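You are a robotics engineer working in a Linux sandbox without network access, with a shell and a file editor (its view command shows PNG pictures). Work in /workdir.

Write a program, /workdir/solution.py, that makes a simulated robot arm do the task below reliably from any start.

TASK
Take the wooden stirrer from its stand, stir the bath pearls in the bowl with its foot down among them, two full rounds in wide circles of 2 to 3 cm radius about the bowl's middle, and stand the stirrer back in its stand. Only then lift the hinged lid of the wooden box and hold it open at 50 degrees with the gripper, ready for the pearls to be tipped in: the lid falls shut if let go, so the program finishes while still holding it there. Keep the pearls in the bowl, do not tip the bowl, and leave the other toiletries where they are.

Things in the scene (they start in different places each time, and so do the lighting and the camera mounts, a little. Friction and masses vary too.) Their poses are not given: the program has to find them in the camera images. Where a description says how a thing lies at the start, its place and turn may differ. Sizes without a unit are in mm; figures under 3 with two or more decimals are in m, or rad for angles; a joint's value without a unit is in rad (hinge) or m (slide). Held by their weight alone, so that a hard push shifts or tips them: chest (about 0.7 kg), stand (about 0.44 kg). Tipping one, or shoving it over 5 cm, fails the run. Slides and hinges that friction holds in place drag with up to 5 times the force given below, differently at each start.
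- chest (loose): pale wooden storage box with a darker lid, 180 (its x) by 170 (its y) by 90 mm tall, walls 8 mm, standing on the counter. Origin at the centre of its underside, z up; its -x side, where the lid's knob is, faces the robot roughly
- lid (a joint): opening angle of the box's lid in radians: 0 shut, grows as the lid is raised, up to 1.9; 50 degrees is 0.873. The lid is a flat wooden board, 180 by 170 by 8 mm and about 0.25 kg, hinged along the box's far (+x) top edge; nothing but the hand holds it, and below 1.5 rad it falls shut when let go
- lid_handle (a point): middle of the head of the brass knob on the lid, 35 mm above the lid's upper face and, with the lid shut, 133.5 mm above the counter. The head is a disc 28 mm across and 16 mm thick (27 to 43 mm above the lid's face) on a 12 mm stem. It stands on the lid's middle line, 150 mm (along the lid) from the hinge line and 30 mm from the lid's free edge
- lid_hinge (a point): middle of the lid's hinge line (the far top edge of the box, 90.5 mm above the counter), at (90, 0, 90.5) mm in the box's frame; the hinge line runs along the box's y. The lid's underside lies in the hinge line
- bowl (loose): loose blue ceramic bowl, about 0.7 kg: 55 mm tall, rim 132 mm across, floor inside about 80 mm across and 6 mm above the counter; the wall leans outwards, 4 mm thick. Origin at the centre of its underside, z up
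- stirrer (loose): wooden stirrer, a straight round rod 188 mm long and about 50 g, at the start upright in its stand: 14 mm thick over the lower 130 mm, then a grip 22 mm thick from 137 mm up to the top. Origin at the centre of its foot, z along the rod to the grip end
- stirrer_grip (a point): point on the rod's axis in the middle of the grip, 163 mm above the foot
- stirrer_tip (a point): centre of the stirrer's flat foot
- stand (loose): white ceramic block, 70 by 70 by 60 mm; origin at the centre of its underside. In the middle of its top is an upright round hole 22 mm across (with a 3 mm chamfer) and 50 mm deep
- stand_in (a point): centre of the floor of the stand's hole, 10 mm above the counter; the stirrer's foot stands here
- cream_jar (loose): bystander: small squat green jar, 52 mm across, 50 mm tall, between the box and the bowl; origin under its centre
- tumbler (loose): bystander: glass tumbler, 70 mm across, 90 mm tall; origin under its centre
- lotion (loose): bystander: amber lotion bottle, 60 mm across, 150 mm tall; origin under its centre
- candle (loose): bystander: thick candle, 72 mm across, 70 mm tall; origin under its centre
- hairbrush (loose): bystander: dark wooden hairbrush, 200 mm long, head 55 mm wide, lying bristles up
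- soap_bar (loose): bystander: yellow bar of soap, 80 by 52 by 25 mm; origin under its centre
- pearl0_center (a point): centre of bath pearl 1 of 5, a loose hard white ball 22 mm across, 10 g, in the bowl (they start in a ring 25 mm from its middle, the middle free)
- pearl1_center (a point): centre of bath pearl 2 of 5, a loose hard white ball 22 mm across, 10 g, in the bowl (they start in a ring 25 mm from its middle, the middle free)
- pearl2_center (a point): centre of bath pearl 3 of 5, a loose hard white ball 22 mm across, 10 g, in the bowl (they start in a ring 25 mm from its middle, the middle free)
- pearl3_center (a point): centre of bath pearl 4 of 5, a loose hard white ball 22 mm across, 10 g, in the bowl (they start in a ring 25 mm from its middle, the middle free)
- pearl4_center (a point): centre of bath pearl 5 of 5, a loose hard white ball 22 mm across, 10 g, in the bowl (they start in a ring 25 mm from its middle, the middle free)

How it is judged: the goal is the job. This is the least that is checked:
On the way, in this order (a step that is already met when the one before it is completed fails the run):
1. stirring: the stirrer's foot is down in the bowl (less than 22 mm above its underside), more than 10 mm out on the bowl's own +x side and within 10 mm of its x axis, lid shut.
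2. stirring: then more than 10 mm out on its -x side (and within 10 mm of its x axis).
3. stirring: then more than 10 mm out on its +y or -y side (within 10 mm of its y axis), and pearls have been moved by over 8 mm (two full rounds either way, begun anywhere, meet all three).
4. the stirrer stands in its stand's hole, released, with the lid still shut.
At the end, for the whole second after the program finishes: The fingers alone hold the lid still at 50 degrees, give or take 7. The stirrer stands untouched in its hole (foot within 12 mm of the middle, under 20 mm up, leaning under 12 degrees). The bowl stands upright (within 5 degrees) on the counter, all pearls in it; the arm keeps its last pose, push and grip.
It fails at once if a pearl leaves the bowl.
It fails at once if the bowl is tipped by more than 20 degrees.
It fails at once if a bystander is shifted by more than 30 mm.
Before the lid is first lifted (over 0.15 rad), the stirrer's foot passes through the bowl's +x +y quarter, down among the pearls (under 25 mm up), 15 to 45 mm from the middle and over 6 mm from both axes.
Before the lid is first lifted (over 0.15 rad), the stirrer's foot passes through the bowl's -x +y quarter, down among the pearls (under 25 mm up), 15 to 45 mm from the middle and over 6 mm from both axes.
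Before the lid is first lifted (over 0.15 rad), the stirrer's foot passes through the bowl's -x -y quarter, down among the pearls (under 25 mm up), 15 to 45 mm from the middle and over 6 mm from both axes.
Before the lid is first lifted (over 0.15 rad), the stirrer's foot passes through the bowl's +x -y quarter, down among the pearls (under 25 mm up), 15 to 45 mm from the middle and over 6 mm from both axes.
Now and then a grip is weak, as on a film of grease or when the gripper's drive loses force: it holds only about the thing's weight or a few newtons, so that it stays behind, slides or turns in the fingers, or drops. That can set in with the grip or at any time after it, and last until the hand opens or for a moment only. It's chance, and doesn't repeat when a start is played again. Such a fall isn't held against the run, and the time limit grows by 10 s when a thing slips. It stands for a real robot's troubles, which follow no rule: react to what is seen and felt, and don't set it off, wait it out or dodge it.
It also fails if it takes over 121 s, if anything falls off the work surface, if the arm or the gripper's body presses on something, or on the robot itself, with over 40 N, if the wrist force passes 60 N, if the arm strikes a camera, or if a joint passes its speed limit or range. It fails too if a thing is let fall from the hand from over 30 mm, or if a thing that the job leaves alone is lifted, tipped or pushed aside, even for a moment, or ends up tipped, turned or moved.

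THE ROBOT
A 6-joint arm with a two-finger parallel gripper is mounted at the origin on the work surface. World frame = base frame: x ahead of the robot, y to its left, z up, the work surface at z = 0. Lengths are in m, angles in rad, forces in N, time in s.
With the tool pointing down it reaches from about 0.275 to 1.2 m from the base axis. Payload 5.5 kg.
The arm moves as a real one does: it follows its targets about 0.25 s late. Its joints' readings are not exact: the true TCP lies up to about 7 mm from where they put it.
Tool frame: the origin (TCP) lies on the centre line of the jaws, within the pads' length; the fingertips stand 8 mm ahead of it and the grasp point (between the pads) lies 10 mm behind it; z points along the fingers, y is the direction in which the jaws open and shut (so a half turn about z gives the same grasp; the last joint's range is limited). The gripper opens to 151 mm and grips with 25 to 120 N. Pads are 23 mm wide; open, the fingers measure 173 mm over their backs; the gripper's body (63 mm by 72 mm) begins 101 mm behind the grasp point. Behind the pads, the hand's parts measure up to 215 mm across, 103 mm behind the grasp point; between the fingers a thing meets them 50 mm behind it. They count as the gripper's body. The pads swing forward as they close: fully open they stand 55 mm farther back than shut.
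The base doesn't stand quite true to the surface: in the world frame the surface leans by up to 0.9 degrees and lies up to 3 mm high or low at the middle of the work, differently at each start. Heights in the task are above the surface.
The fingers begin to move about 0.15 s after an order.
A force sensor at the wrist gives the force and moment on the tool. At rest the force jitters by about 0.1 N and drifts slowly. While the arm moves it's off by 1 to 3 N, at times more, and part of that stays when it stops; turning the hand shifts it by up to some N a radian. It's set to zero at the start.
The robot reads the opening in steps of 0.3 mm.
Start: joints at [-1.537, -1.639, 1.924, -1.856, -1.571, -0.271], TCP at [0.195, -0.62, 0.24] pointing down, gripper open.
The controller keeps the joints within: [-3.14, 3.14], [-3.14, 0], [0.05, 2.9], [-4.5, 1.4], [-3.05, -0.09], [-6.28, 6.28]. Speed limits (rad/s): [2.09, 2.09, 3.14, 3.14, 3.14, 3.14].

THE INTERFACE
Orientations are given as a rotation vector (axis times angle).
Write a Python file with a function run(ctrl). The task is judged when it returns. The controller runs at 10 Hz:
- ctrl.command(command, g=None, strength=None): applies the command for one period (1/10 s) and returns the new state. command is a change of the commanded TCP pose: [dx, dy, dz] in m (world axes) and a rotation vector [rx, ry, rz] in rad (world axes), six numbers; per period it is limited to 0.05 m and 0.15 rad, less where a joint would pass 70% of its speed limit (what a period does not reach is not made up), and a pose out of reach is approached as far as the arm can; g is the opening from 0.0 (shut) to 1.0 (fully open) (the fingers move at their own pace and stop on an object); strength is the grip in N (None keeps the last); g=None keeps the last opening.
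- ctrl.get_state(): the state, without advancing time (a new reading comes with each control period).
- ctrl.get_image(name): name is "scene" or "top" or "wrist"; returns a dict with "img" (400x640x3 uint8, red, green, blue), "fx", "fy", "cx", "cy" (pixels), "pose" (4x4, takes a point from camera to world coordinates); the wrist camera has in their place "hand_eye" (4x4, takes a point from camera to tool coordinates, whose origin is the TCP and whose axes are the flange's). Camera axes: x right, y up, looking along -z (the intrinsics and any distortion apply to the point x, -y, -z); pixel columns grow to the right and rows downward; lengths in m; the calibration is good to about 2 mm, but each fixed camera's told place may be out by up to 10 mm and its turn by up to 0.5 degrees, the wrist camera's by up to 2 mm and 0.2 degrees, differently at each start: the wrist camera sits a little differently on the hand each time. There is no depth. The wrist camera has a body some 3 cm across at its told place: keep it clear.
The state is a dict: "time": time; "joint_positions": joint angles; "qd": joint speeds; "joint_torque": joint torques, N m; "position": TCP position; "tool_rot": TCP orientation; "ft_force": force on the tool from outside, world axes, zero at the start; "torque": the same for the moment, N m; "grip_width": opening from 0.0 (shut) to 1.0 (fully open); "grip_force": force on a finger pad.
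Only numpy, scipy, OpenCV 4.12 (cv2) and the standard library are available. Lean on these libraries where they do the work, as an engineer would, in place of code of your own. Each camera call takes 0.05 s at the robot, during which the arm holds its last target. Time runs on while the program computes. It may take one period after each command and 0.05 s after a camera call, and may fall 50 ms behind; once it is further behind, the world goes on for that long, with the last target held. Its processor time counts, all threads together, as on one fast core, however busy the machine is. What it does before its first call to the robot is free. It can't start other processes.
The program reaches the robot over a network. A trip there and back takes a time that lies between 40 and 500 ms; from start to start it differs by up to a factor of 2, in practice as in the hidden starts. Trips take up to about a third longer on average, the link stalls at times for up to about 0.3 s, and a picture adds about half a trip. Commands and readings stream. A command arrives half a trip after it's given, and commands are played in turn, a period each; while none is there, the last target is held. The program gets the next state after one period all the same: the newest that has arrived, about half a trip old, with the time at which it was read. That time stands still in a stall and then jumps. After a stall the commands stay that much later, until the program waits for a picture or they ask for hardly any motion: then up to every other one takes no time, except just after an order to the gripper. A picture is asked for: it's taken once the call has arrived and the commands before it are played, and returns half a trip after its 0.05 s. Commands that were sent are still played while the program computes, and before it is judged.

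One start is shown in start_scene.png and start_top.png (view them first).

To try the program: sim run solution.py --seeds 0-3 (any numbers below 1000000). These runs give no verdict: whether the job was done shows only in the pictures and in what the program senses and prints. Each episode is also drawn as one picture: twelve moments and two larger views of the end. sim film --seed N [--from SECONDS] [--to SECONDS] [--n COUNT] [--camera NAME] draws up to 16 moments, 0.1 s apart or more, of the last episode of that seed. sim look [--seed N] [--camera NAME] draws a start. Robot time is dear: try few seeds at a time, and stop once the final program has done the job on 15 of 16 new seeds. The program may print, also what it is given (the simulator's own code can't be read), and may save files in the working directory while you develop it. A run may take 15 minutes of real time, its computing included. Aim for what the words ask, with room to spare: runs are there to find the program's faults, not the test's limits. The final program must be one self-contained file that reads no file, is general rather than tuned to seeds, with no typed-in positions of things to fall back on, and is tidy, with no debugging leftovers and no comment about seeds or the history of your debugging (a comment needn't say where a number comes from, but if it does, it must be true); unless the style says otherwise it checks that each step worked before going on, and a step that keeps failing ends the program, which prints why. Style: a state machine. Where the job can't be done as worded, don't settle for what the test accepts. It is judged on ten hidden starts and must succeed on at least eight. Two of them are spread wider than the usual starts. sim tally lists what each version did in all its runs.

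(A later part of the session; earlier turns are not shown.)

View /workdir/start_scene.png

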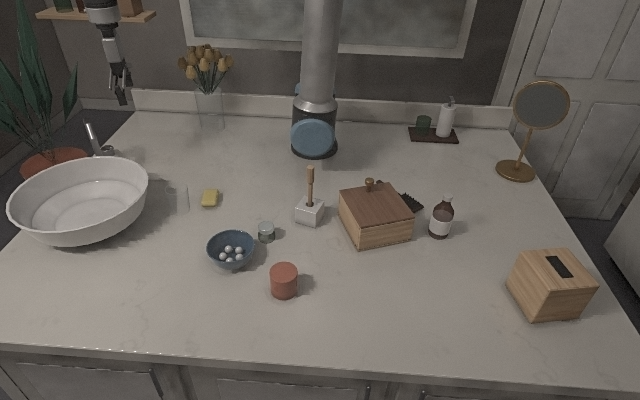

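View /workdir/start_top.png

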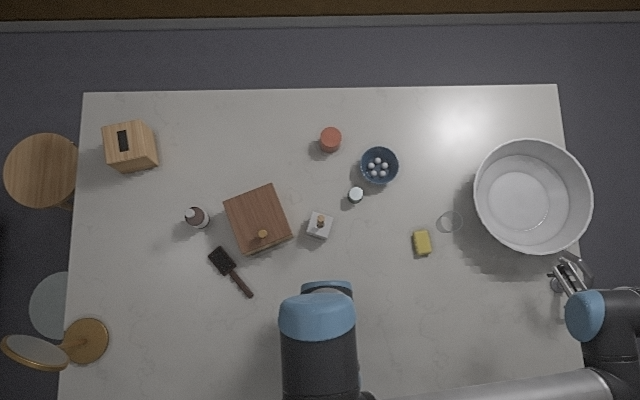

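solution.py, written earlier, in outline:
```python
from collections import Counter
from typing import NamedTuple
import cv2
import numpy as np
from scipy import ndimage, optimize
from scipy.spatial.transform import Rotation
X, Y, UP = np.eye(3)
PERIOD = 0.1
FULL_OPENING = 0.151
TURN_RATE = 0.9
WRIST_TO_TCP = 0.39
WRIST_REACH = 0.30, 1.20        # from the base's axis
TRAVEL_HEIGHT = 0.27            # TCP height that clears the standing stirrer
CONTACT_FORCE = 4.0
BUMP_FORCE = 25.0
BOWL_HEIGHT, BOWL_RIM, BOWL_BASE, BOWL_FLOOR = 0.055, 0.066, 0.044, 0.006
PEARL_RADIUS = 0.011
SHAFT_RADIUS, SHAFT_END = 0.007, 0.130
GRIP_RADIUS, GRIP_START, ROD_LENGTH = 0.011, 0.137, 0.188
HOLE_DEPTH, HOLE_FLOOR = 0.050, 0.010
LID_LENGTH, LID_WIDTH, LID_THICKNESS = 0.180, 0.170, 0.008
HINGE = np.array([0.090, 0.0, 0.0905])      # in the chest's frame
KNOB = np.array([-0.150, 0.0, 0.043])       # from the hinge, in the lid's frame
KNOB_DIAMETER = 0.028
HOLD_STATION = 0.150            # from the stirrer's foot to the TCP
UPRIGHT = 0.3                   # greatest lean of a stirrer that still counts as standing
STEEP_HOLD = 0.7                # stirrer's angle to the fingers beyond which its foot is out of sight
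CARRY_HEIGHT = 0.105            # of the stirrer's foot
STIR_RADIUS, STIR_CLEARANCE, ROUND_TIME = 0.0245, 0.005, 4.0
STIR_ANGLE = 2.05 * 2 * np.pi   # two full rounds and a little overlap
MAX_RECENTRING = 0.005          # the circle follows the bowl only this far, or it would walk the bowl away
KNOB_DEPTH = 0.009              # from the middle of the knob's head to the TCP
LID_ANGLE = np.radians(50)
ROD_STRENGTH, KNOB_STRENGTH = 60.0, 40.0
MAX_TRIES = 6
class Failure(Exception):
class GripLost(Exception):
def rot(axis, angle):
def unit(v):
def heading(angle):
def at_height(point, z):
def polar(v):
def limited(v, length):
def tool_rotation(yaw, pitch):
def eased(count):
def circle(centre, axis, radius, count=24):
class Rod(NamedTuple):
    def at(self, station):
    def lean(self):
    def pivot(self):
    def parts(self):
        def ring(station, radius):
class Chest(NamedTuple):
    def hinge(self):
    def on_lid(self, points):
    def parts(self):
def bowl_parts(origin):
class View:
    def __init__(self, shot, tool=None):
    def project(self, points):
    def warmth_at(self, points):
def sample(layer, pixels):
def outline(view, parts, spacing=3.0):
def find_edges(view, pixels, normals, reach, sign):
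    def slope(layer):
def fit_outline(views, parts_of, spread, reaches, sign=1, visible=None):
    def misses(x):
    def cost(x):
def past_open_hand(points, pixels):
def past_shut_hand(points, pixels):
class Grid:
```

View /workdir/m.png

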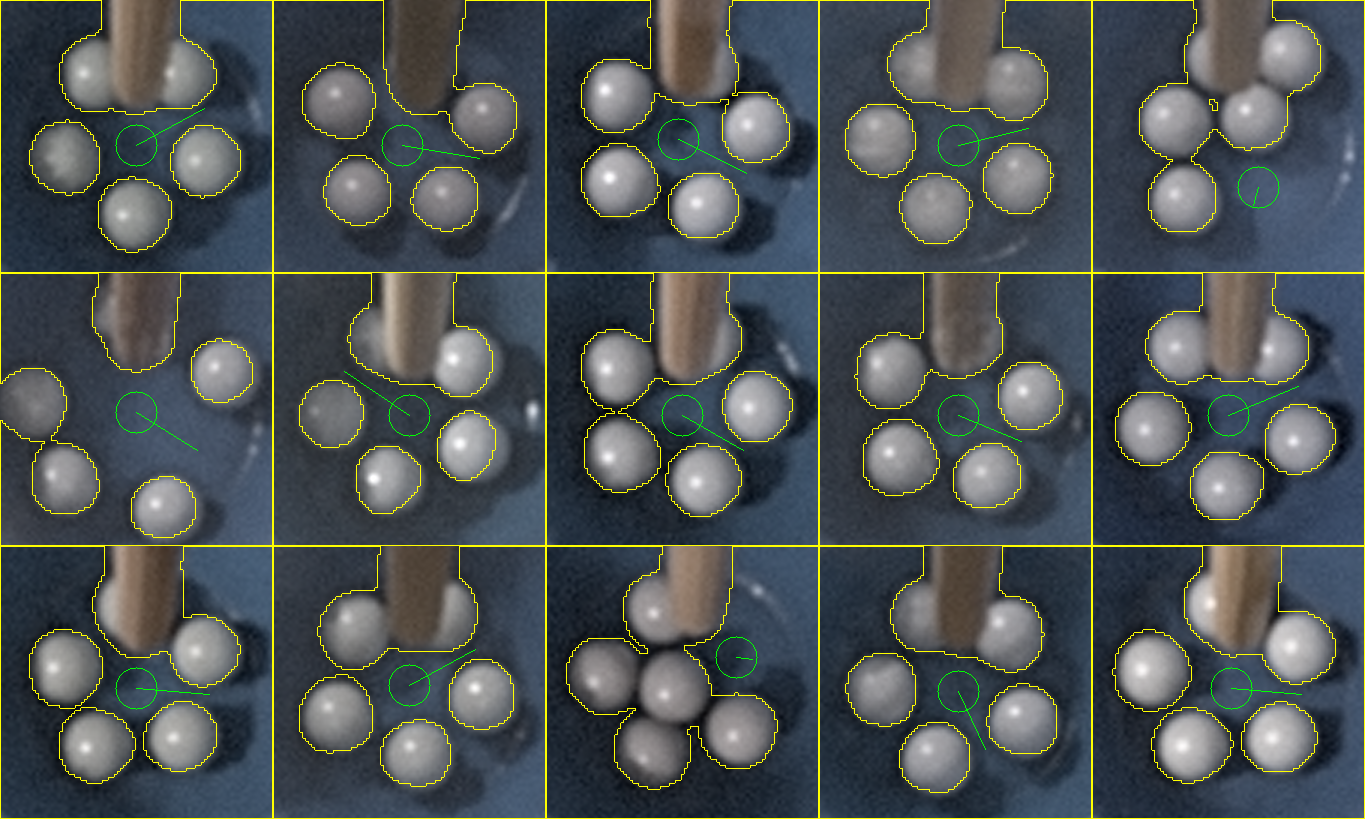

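```bash
cd /workdir; md5sum solution.py; sim run solution.py --seeds 200-207 | tee f1.txt
```

```text
3295439bf3bf1f9e89a36f33987c09e4  solution.py
seed 200: ran (62.88 s, 1.41 s of it while the program computed)
  peaks (forces smoothed over 0.04 s; joint_speed as a share of its limit): {'wrist_N': 20.49, 'joint_speed': 0.32}
  printed:
    Stirred 2.12 rounds; the bowl has shifted by 8 mm.
    Done: the lid is held at 47.9 degrees.
seed 201: ran (61.15 s, 1.52 s of it while the program computed)
  peaks (forces smoothed over 0.04 s; joint_speed as a share of its limit): {'wrist_N': 20.59, 'joint_speed': 0.38}
  printed:
    Stirred 2.12 rounds; the bowl has shifted by 8 mm.
    Done: the lid is held at 48.0 degrees.
seed 202: ran (63.91 s, 1.56 s of it while the program computed)
  peaks (forces smoothed over 0.04 s; joint_speed as a share of its limit): {'wrist_N': 24.27, 'joint_speed': 0.38}
  printed:
    Stirred 2.11 rounds; the bowl has shifted by 10 mm.
    Done: the lid is held at 47.4 degrees.
seed 203: ran (66.18 s, 1.48 s of it while the program computed)
  peaks (forces smoothed over 0.04 s; joint_speed as a share of its limit): {'wrist_N': 23.71, 'joint_speed': 0.4}
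  printed:
    Stirred 2.10 rounds; the bowl has shifted by 5 mm.
    Done: the lid is held at 47.5 degrees.
seed 204: ran (67.82 s, 1.55 s of it while the program computed)
  peaks (forces smoothed over 0.04 s; joint_speed as a share of its limit): {'wrist_N': 23.72, 'joint_speed': 0.31}
  printed:
    Stirred 2.13 rounds; the bowl has shifted by 12 mm.
    Done: the lid is held at 48.1 degrees.
seed 205: ran (69.83 s, 1.6 s of it while the program computed)
  peaks (forces smoothed over 0.04 s; joint_speed as a share of its limit): {'wrist_N': 23.29, 'joint_speed': 0.31}
  printed:
    Stirred 2.06 rounds; the bowl has shifted by 2 mm.
    Done: the lid is held at 49.3 degrees.
seed 206: ran (63.92 s, 1.41 s of it while the program computed)
  peaks (forces smoothed over 0.04 s; joint_speed as a share of its limit): {'wrist_N': 21.06, 'joint_speed': 0.37}
  printed:
    Stirred 2.07 rounds; the bowl has shifted by 11 mm.
    Done: the lid is held at 47.7 degrees.
seed 207: ran (62.17 s, 1.52 s of it while the program computed)
  peaks (forces smoothed over 0.04 s; joint_speed as a share of its limit): {'wrist_N': 22.96, 'joint_speed': 0.38}
  printed:
    Stirred 2.11 rounds; the bowl has shifted by 11 mm.
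    Done: the lid is held at 50.5 degrees.
seed 200 drawn, picture: /workdir/pics/film_65_200.png
seed 201 drawn, picture: /workdir/pics/film_65_201.png
seed 202 drawn, picture: /workdir/pics/film_65_202.png
seed 203 drawn, picture: /workdir/pics/film_65_203.png
seed 204 drawn, picture: /workdir/pics/film_65_204.png
seed 205 drawn, picture: /workdir/pics/film_65_205.png
seed 206 drawn, picture: /workdir/pics/film_65_206.png
seed 207 drawn, picture: /workdir/pics/film_65_207.png
8 run
```

```bash
cd /workdir; sim run solution.py --seeds 208-215 | tee f2.txt; python3 -c "
import cv2,numpy as np,glob
for k,(a,b) in enumerate(((200,208),(208,216))):
  I=[]
  for s in range(a,b):
    J=cv2.imread(sorted(glob.glob(f'pics/film_*_{s}.png'))[-1])
    big=lambda r,c: cv2.resize(J[r*225+70:r*225+190,c*300+55:c*300+245],(475,300),interpolation=cv2.INTER_CUBIC)
    I.append(np.hstack([big(0,0),big(2,3)]))
  cv2.imwrite(f'e{k}.png',np.vstack([np.hstack(I[i:i+2]) for i in range(0,8,2)]))
I=[cv2.imread(sorted(glob.glob(f'pics/film_*_{s}.png'))[-1])[675+60:675+360,690:1140] for s in range(200,216)]
cv2.imwrite('m.png',np.vstack([np.hstack(I[i:i+4]) for i in range(0,16,4)]))"
```

View /workdir/m.png

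View /workdir/e0.png

View /workdir/e1.png

```text
seed 208: ran (67.03 s, 1.67 s of it while the program computed)
  peaks (forces smoothed over 0.04 s; joint_speed as a share of its limit): {'wrist_N': 22.89, 'joint_speed': 0.33}
  printed:
    Stirred 2.14 rounds; the bowl has shifted by 14 mm.
    Done: the lid is held at 49.3 degrees.
seed 209: ran (71.33 s, 1.58 s of it while the program computed)
  peaks (forces smoothed over 0.04 s; joint_speed as a share of its limit): {'wrist_N': 21.64, 'joint_speed': 0.62}
  printed:
    13.8 s: the grip on the stirrer is weak; next: refind_stirrer
    Stirred 2.12 rounds; the bowl has shifted by 7 mm.
    Done: the lid is held at 49.6 degrees.
seed 210: ran (86.43 s, 2.35 s of it while the program computed)
  peaks (forces smoothed over 0.04 s; joint_speed as a share of its limit): {'wrist_N': 22.18, 'joint_speed': 0.57}
  printed:
    23.9 s: the stirrer gives way in the fingers; next: regrip_in_bowl
    31.5 s: the stirrer gives way in the fingers; next: regrip_in_bowl
    39.2 s: the stirrer gives way in the fingers; next: regrip_in_bowl
    Stirred 2.12 rounds; the bowl has shifted by 9 mm.
    Done: the lid is held at 48.4 degrees.
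seed 211: ran (65.91 s, 1.49 s of it while the program computed)
  peaks (forces smoothed over 0.04 s; joint_speed as a share of its limit): {'wrist_N': 25.77, 'joint_speed': 0.39}
  printed:
    Stirred 2.14 rounds; the bowl has shifted by 6 mm.
    Done: the lid is held at 48.6 degrees.
seed 212: ran (66.01 s, 1.55 s of it while the program computed)
  peaks (forces smoothed over 0.04 s; joint_speed as a share of its limit): {'wrist_N': 20.85, 'joint_speed': 0.54}
  printed:
    Stirred 2.12 rounds; the bowl has shifted by 3 mm.
    63.5 s: the lid stood at 46 degrees; next: check_lid
    Done: the lid is held at 49.4 degrees.
seed 213: ran (63.05 s, 1.54 s of it while the program computed)
  peaks (forces smoothed over 0.04 s; joint_speed as a share of its limit): {'wrist_N': 20.21, 'joint_speed': 0.56}
  printed:
    Stirred 2.13 rounds; the bowl has shifted by 5 mm.
    Done: the lid is held at 48.5 degrees.
seed 214: ran (91.67 s, 1.73 s of it while the program computed)
  peaks (forces smoothed over 0.04 s; joint_speed as a share of its limit): {'wrist_N': 21.58, 'joint_speed': 0.39}
  printed:
    17.3 s: the grip on the stirrer is weak; next: refind_stirrer
    30.2 s: the grip on the stirrer is weak; next: refind_stirrer
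    Stirred 2.13 rounds; the bowl has shifted by 12 mm.
    Done: the lid is held at 47.7 degrees.
seed 215: ran (72.16 s, 2.04 s of it while the program computed)
  peaks (forces smoothed over 0.04 s; joint_speed as a share of its limit): {'wrist_N': 21.02, 'joint_speed': 0.28}
  printed:
    25.7 s: the stirrer gives way in the fingers; next: regrip_in_bowl
    Stirred 2.10 rounds; the bowl has shifted by 10 mm.
    Done: the lid is held at 49.4 degrees.
seed 208 drawn, picture: /workdir/pics/film_73_208.png
seed 209 drawn, picture: /workdir/pics/film_73_209.png
seed 210 drawn, picture: /workdir/pics/film_73_210.png
seed 211 drawn, picture: /workdir/pics/film_73_211.png
seed 212 drawn, picture: /workdir/pics/film_73_212.png
seed 213 drawn, picture: /workdir/pics/film_73_213.png
seed 214 drawn, picture: /workdir/pics/film_73_214.png
seed 215 drawn, picture: /workdir/pics/film_73_215.png
8 run
```

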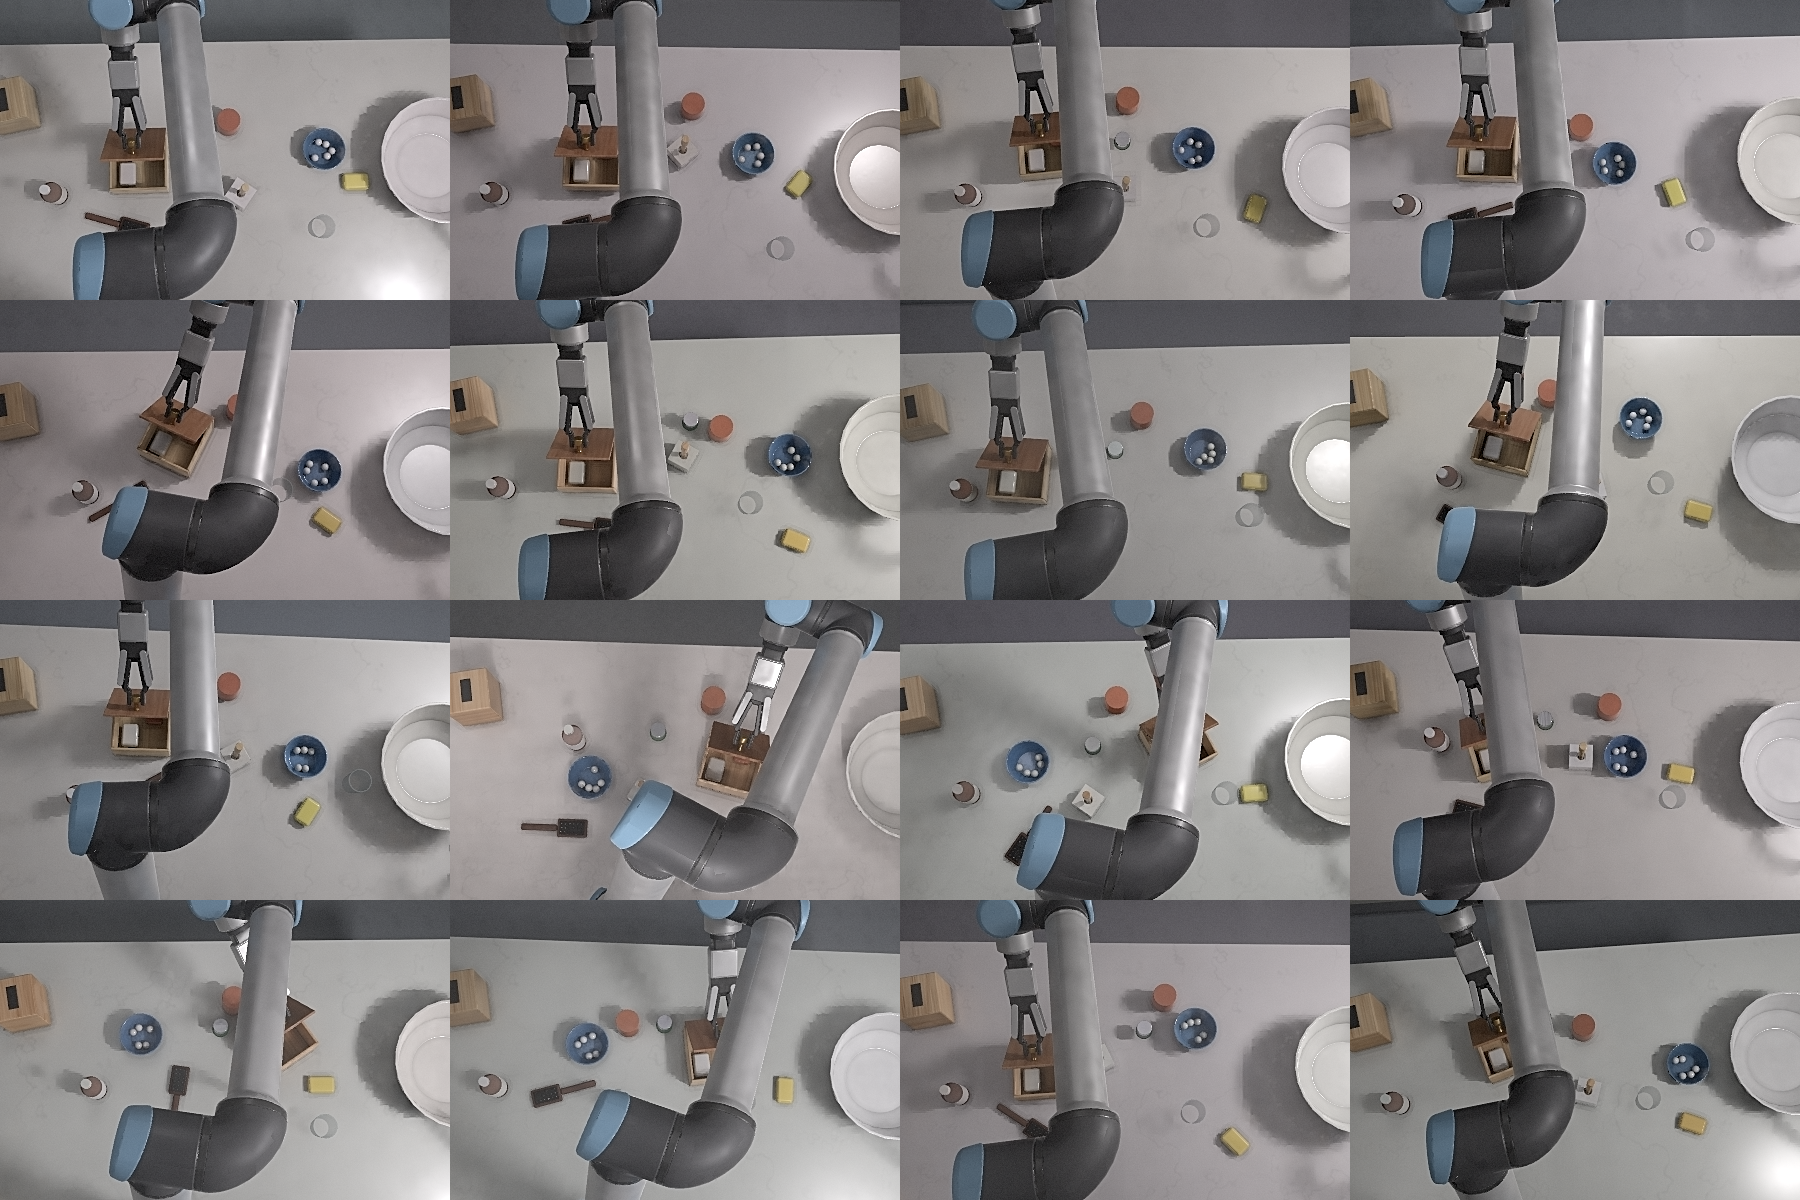

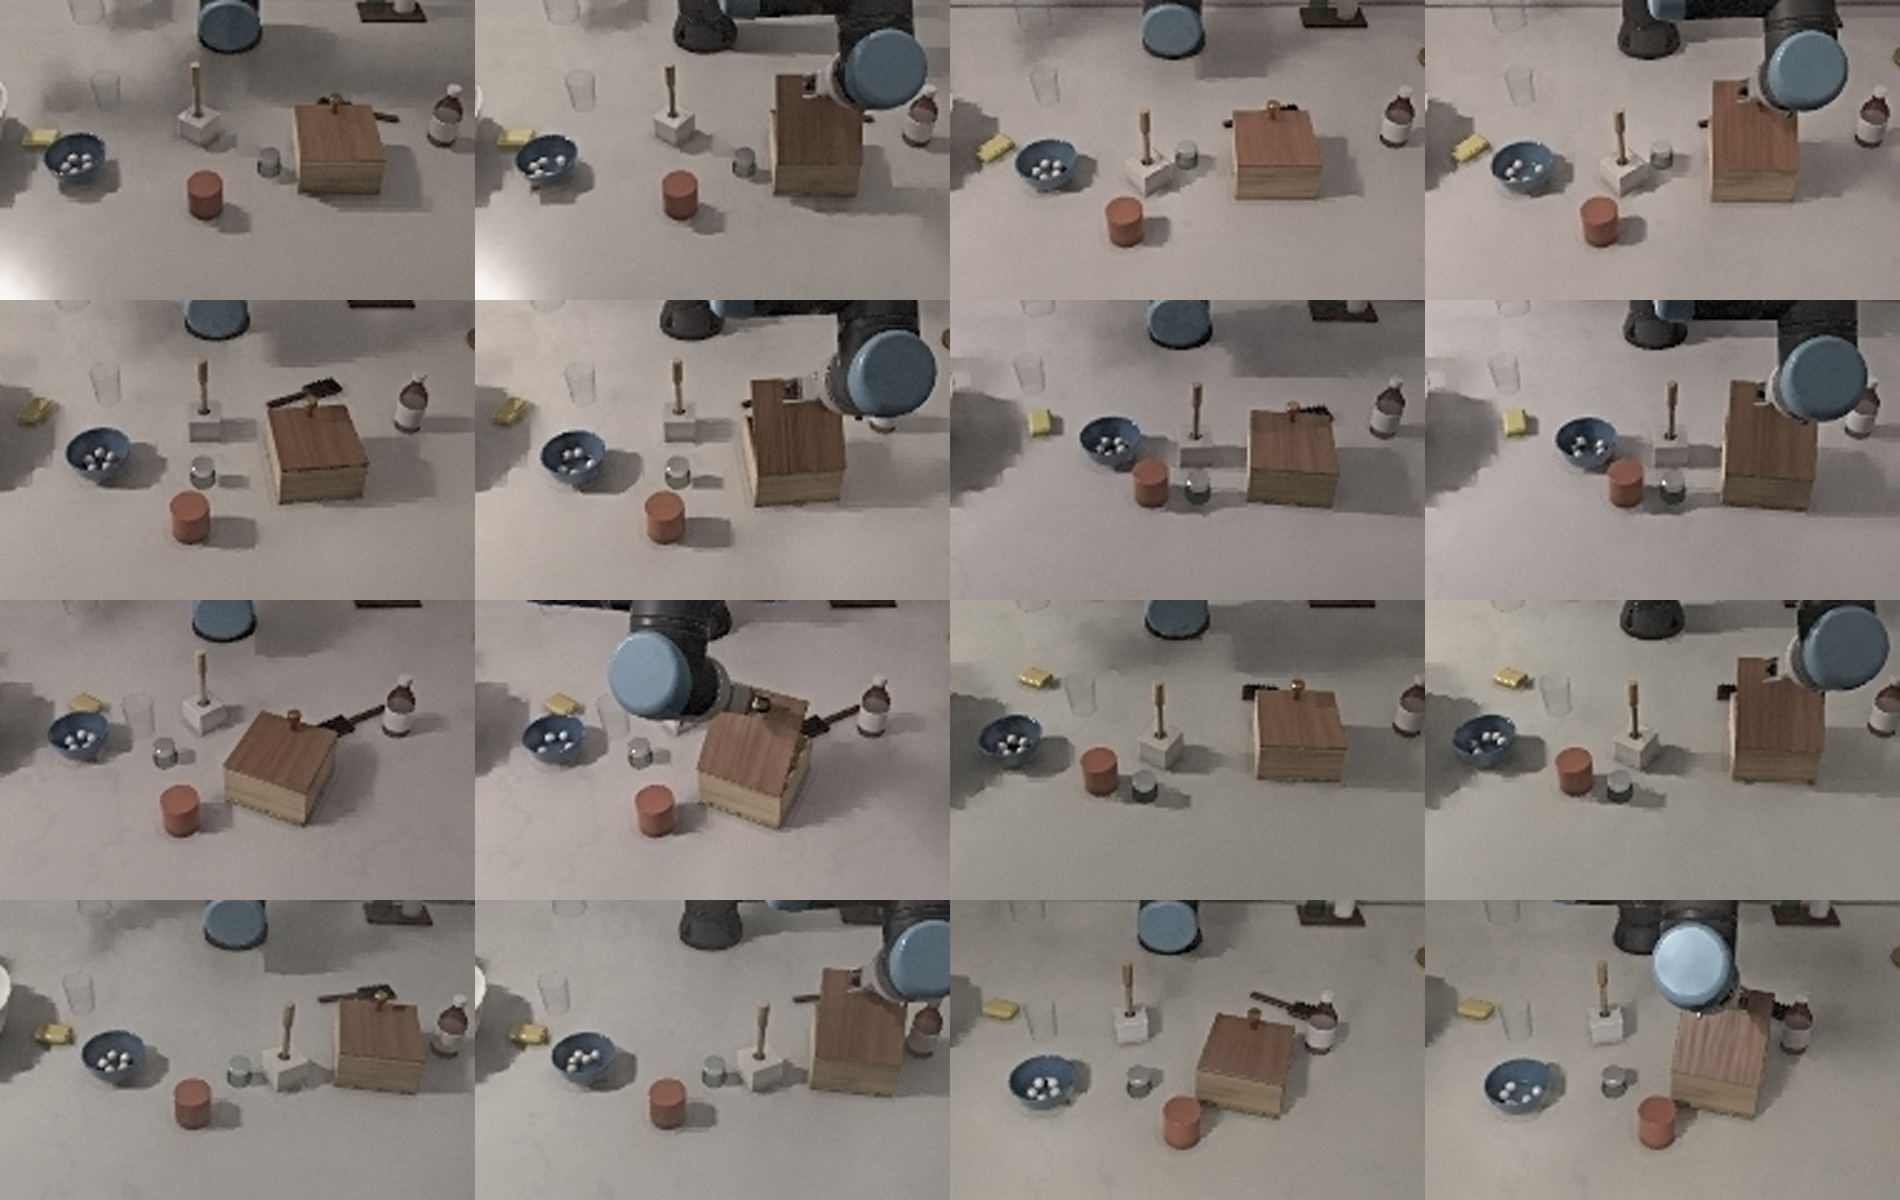

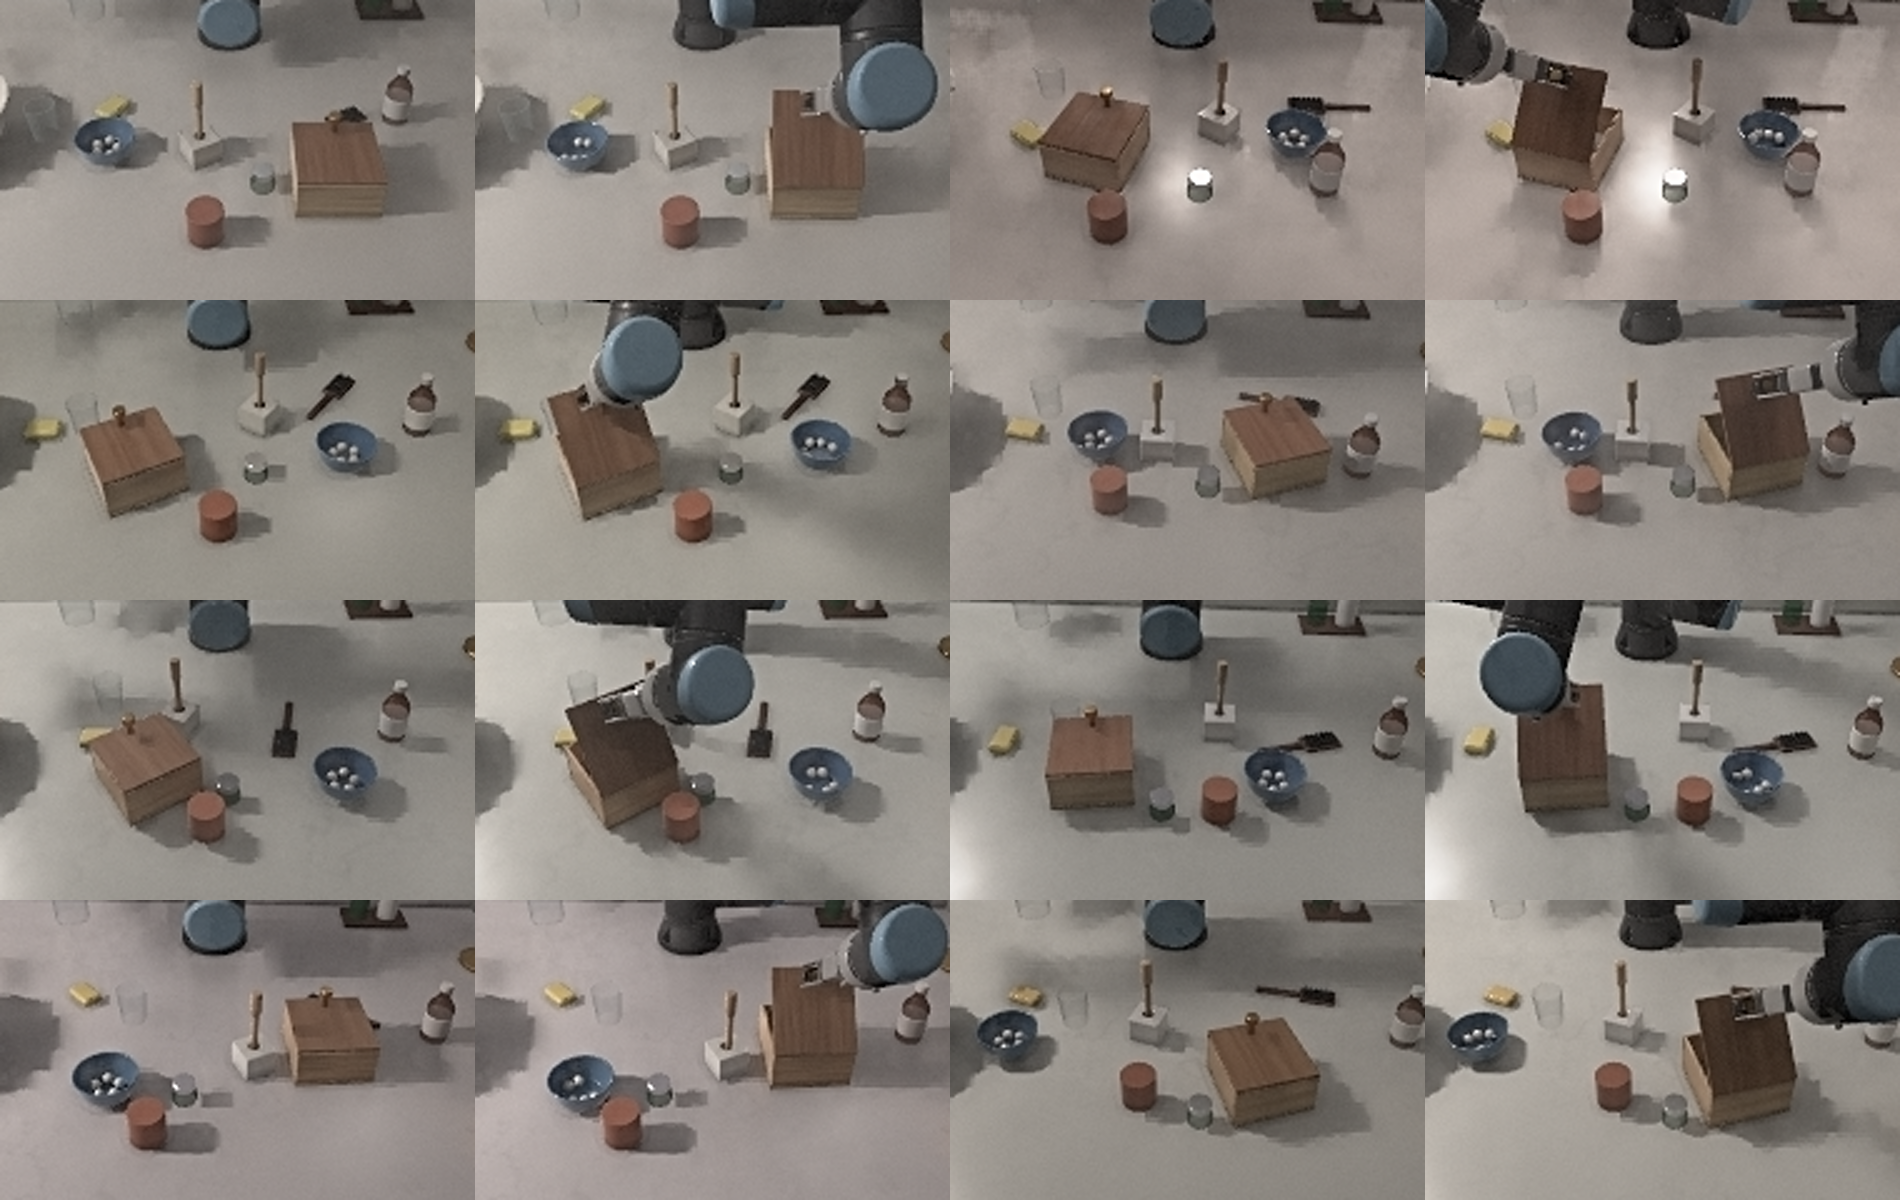

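```bash
cd /workdir; sim film --seed 210 --from 21 --to 46 --n 16 --camera wrist; python3 - <<'E'
from solution import *
import pickle,glob
A=[]
for f in 'r_286_d r_705_e r_252_f r_460_c r_849_g r_769_h r_600_i r_955_f r_977_d r_533_c'.split():
    R=pickle.load(open(f'data/{f}.pkl','rb'))
    for a,_,im,s in R['shots']:
        if a!='stir': continue
        v=View(im,np.eye(4)); r,q=fit_held_rod(v,Rod(np.array([0,0,.15]),-UP))
        T=np.eye(4); T[:3,:3]=Rotation.from_rotvec(s['tool_rot']).as_matrix(); T[:3,3]=s['position']
        b,qb=fit_bowl(View(im,T),R['bowl'],(30,20,12,6,3),past_shut_hand)
        if q>.6 and qb>.8: d=T[:3,:3]@r.foot+T[:3,3]-b; A.append((polar(d)[0]*1e3,d[2]*1e3))
A=np.array(A); print(len(A),np.percentile(A[:,0],[0,10,50,90,100]).round(1),A[:,0].mean(),((A[:,0]>=20)&(A[:,0]<=30)).mean(),np.percentile(A[:,1],[0,50,100]).round(1))
E
sim tally | tail -30; md5sum solution.py; grep -n -i "seed\|debug\|open(" solution.py | grep -v "arm.open\|self.open\|def open"; awk 'length>120' solution.py; wc -l solution.py
```

View /workdir/pics/part_9_210.png

```text
picture: /workdir/pics/part_9_210.png
62 [16.8 17.9 19.7 22.8 27.9] 20.107512100312743 0.43548387096774194 [ 6.5 10.7 13.7]
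versions 1-14: 43 runs
version 15, dev_c.py: 1 runs, on seeds 9; peak wrist force 28 N, highest fall 4 mm, largest shift of a thing to be left alone 0 mm
version 16, dev_e.py: 1 runs, on seeds 14; peak wrist force 23 N, highest fall 1 mm, largest shift of a thing to be left alone 0 mm
version 17, dev_f.py: 1 runs, on seeds 15; peak wrist force 22 N, highest fall 0 mm, largest shift of a thing to be left alone 0 mm
version 18, dev_d.py: 1 runs, on seeds 11; peak wrist force 33 N, highest fall 82 mm, largest shift of a thing to be left alone 0 mm
version 19, dev_c.py: 1 runs, on seeds 13; peak wrist force 20 N, highest fall 73 mm, largest shift of a thing to be left alone 0 mm
version 20, dev_g.py: 1 runs, on seeds 16; peak wrist force 61 N, highest fall 0 mm, largest shift of a thing to be left alone 0 mm
version 21, dev_h.py: 1 runs, on seeds 17; peak wrist force 19 N, highest fall 34 mm, largest shift of a thing to be left alone 0 mm
version 22, dev_g.py: 1 runs, on seeds 16; peak wrist force 21 N, highest fall 0 mm, largest shift of a thing to be left alone 0 mm
version 23, dev_h.py: 1 runs, on seeds 17; peak wrist force 27 N, highest fall 39 mm, largest shift of a thing to be left alone 0 mm
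version 24, solution.py: 4 runs, on seeds 100-103; peak wrist force 27 N, highest fall 0 mm, largest shift of a thing to be left alone 0 mm
version 25, dev_i.py: 1 runs, on seeds 103; peak wrist force 21 N, highest fall 1 mm, largest shift of a thing to be left alone 0 mm
version 26, solution.py as it stands: 16 runs, on seeds 200-215; peak wrist force 26 N, highest fall 1 mm, largest shift of a thing to be left alone 0 mm
3295439bf3bf1f9e89a36f33987c09e4  solution.py
1033 solution.py
```

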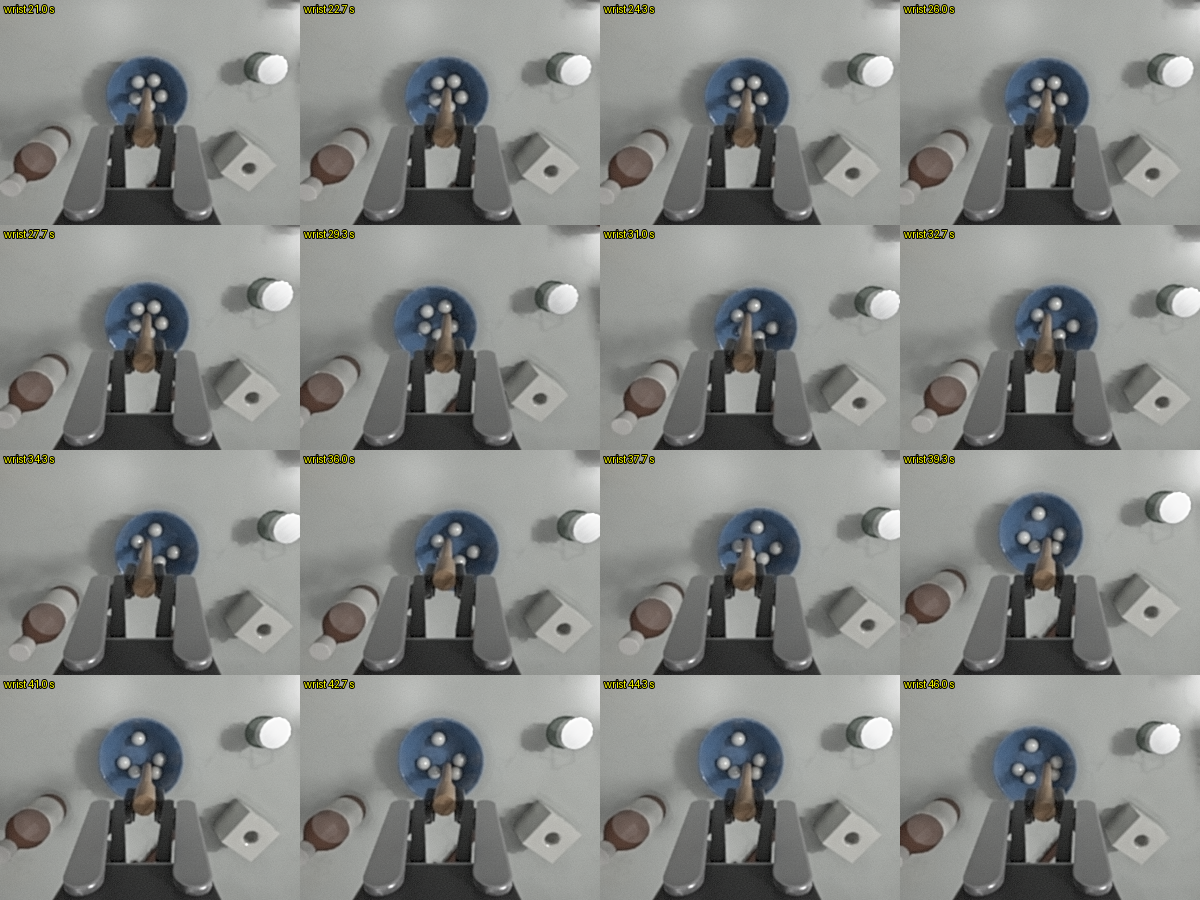

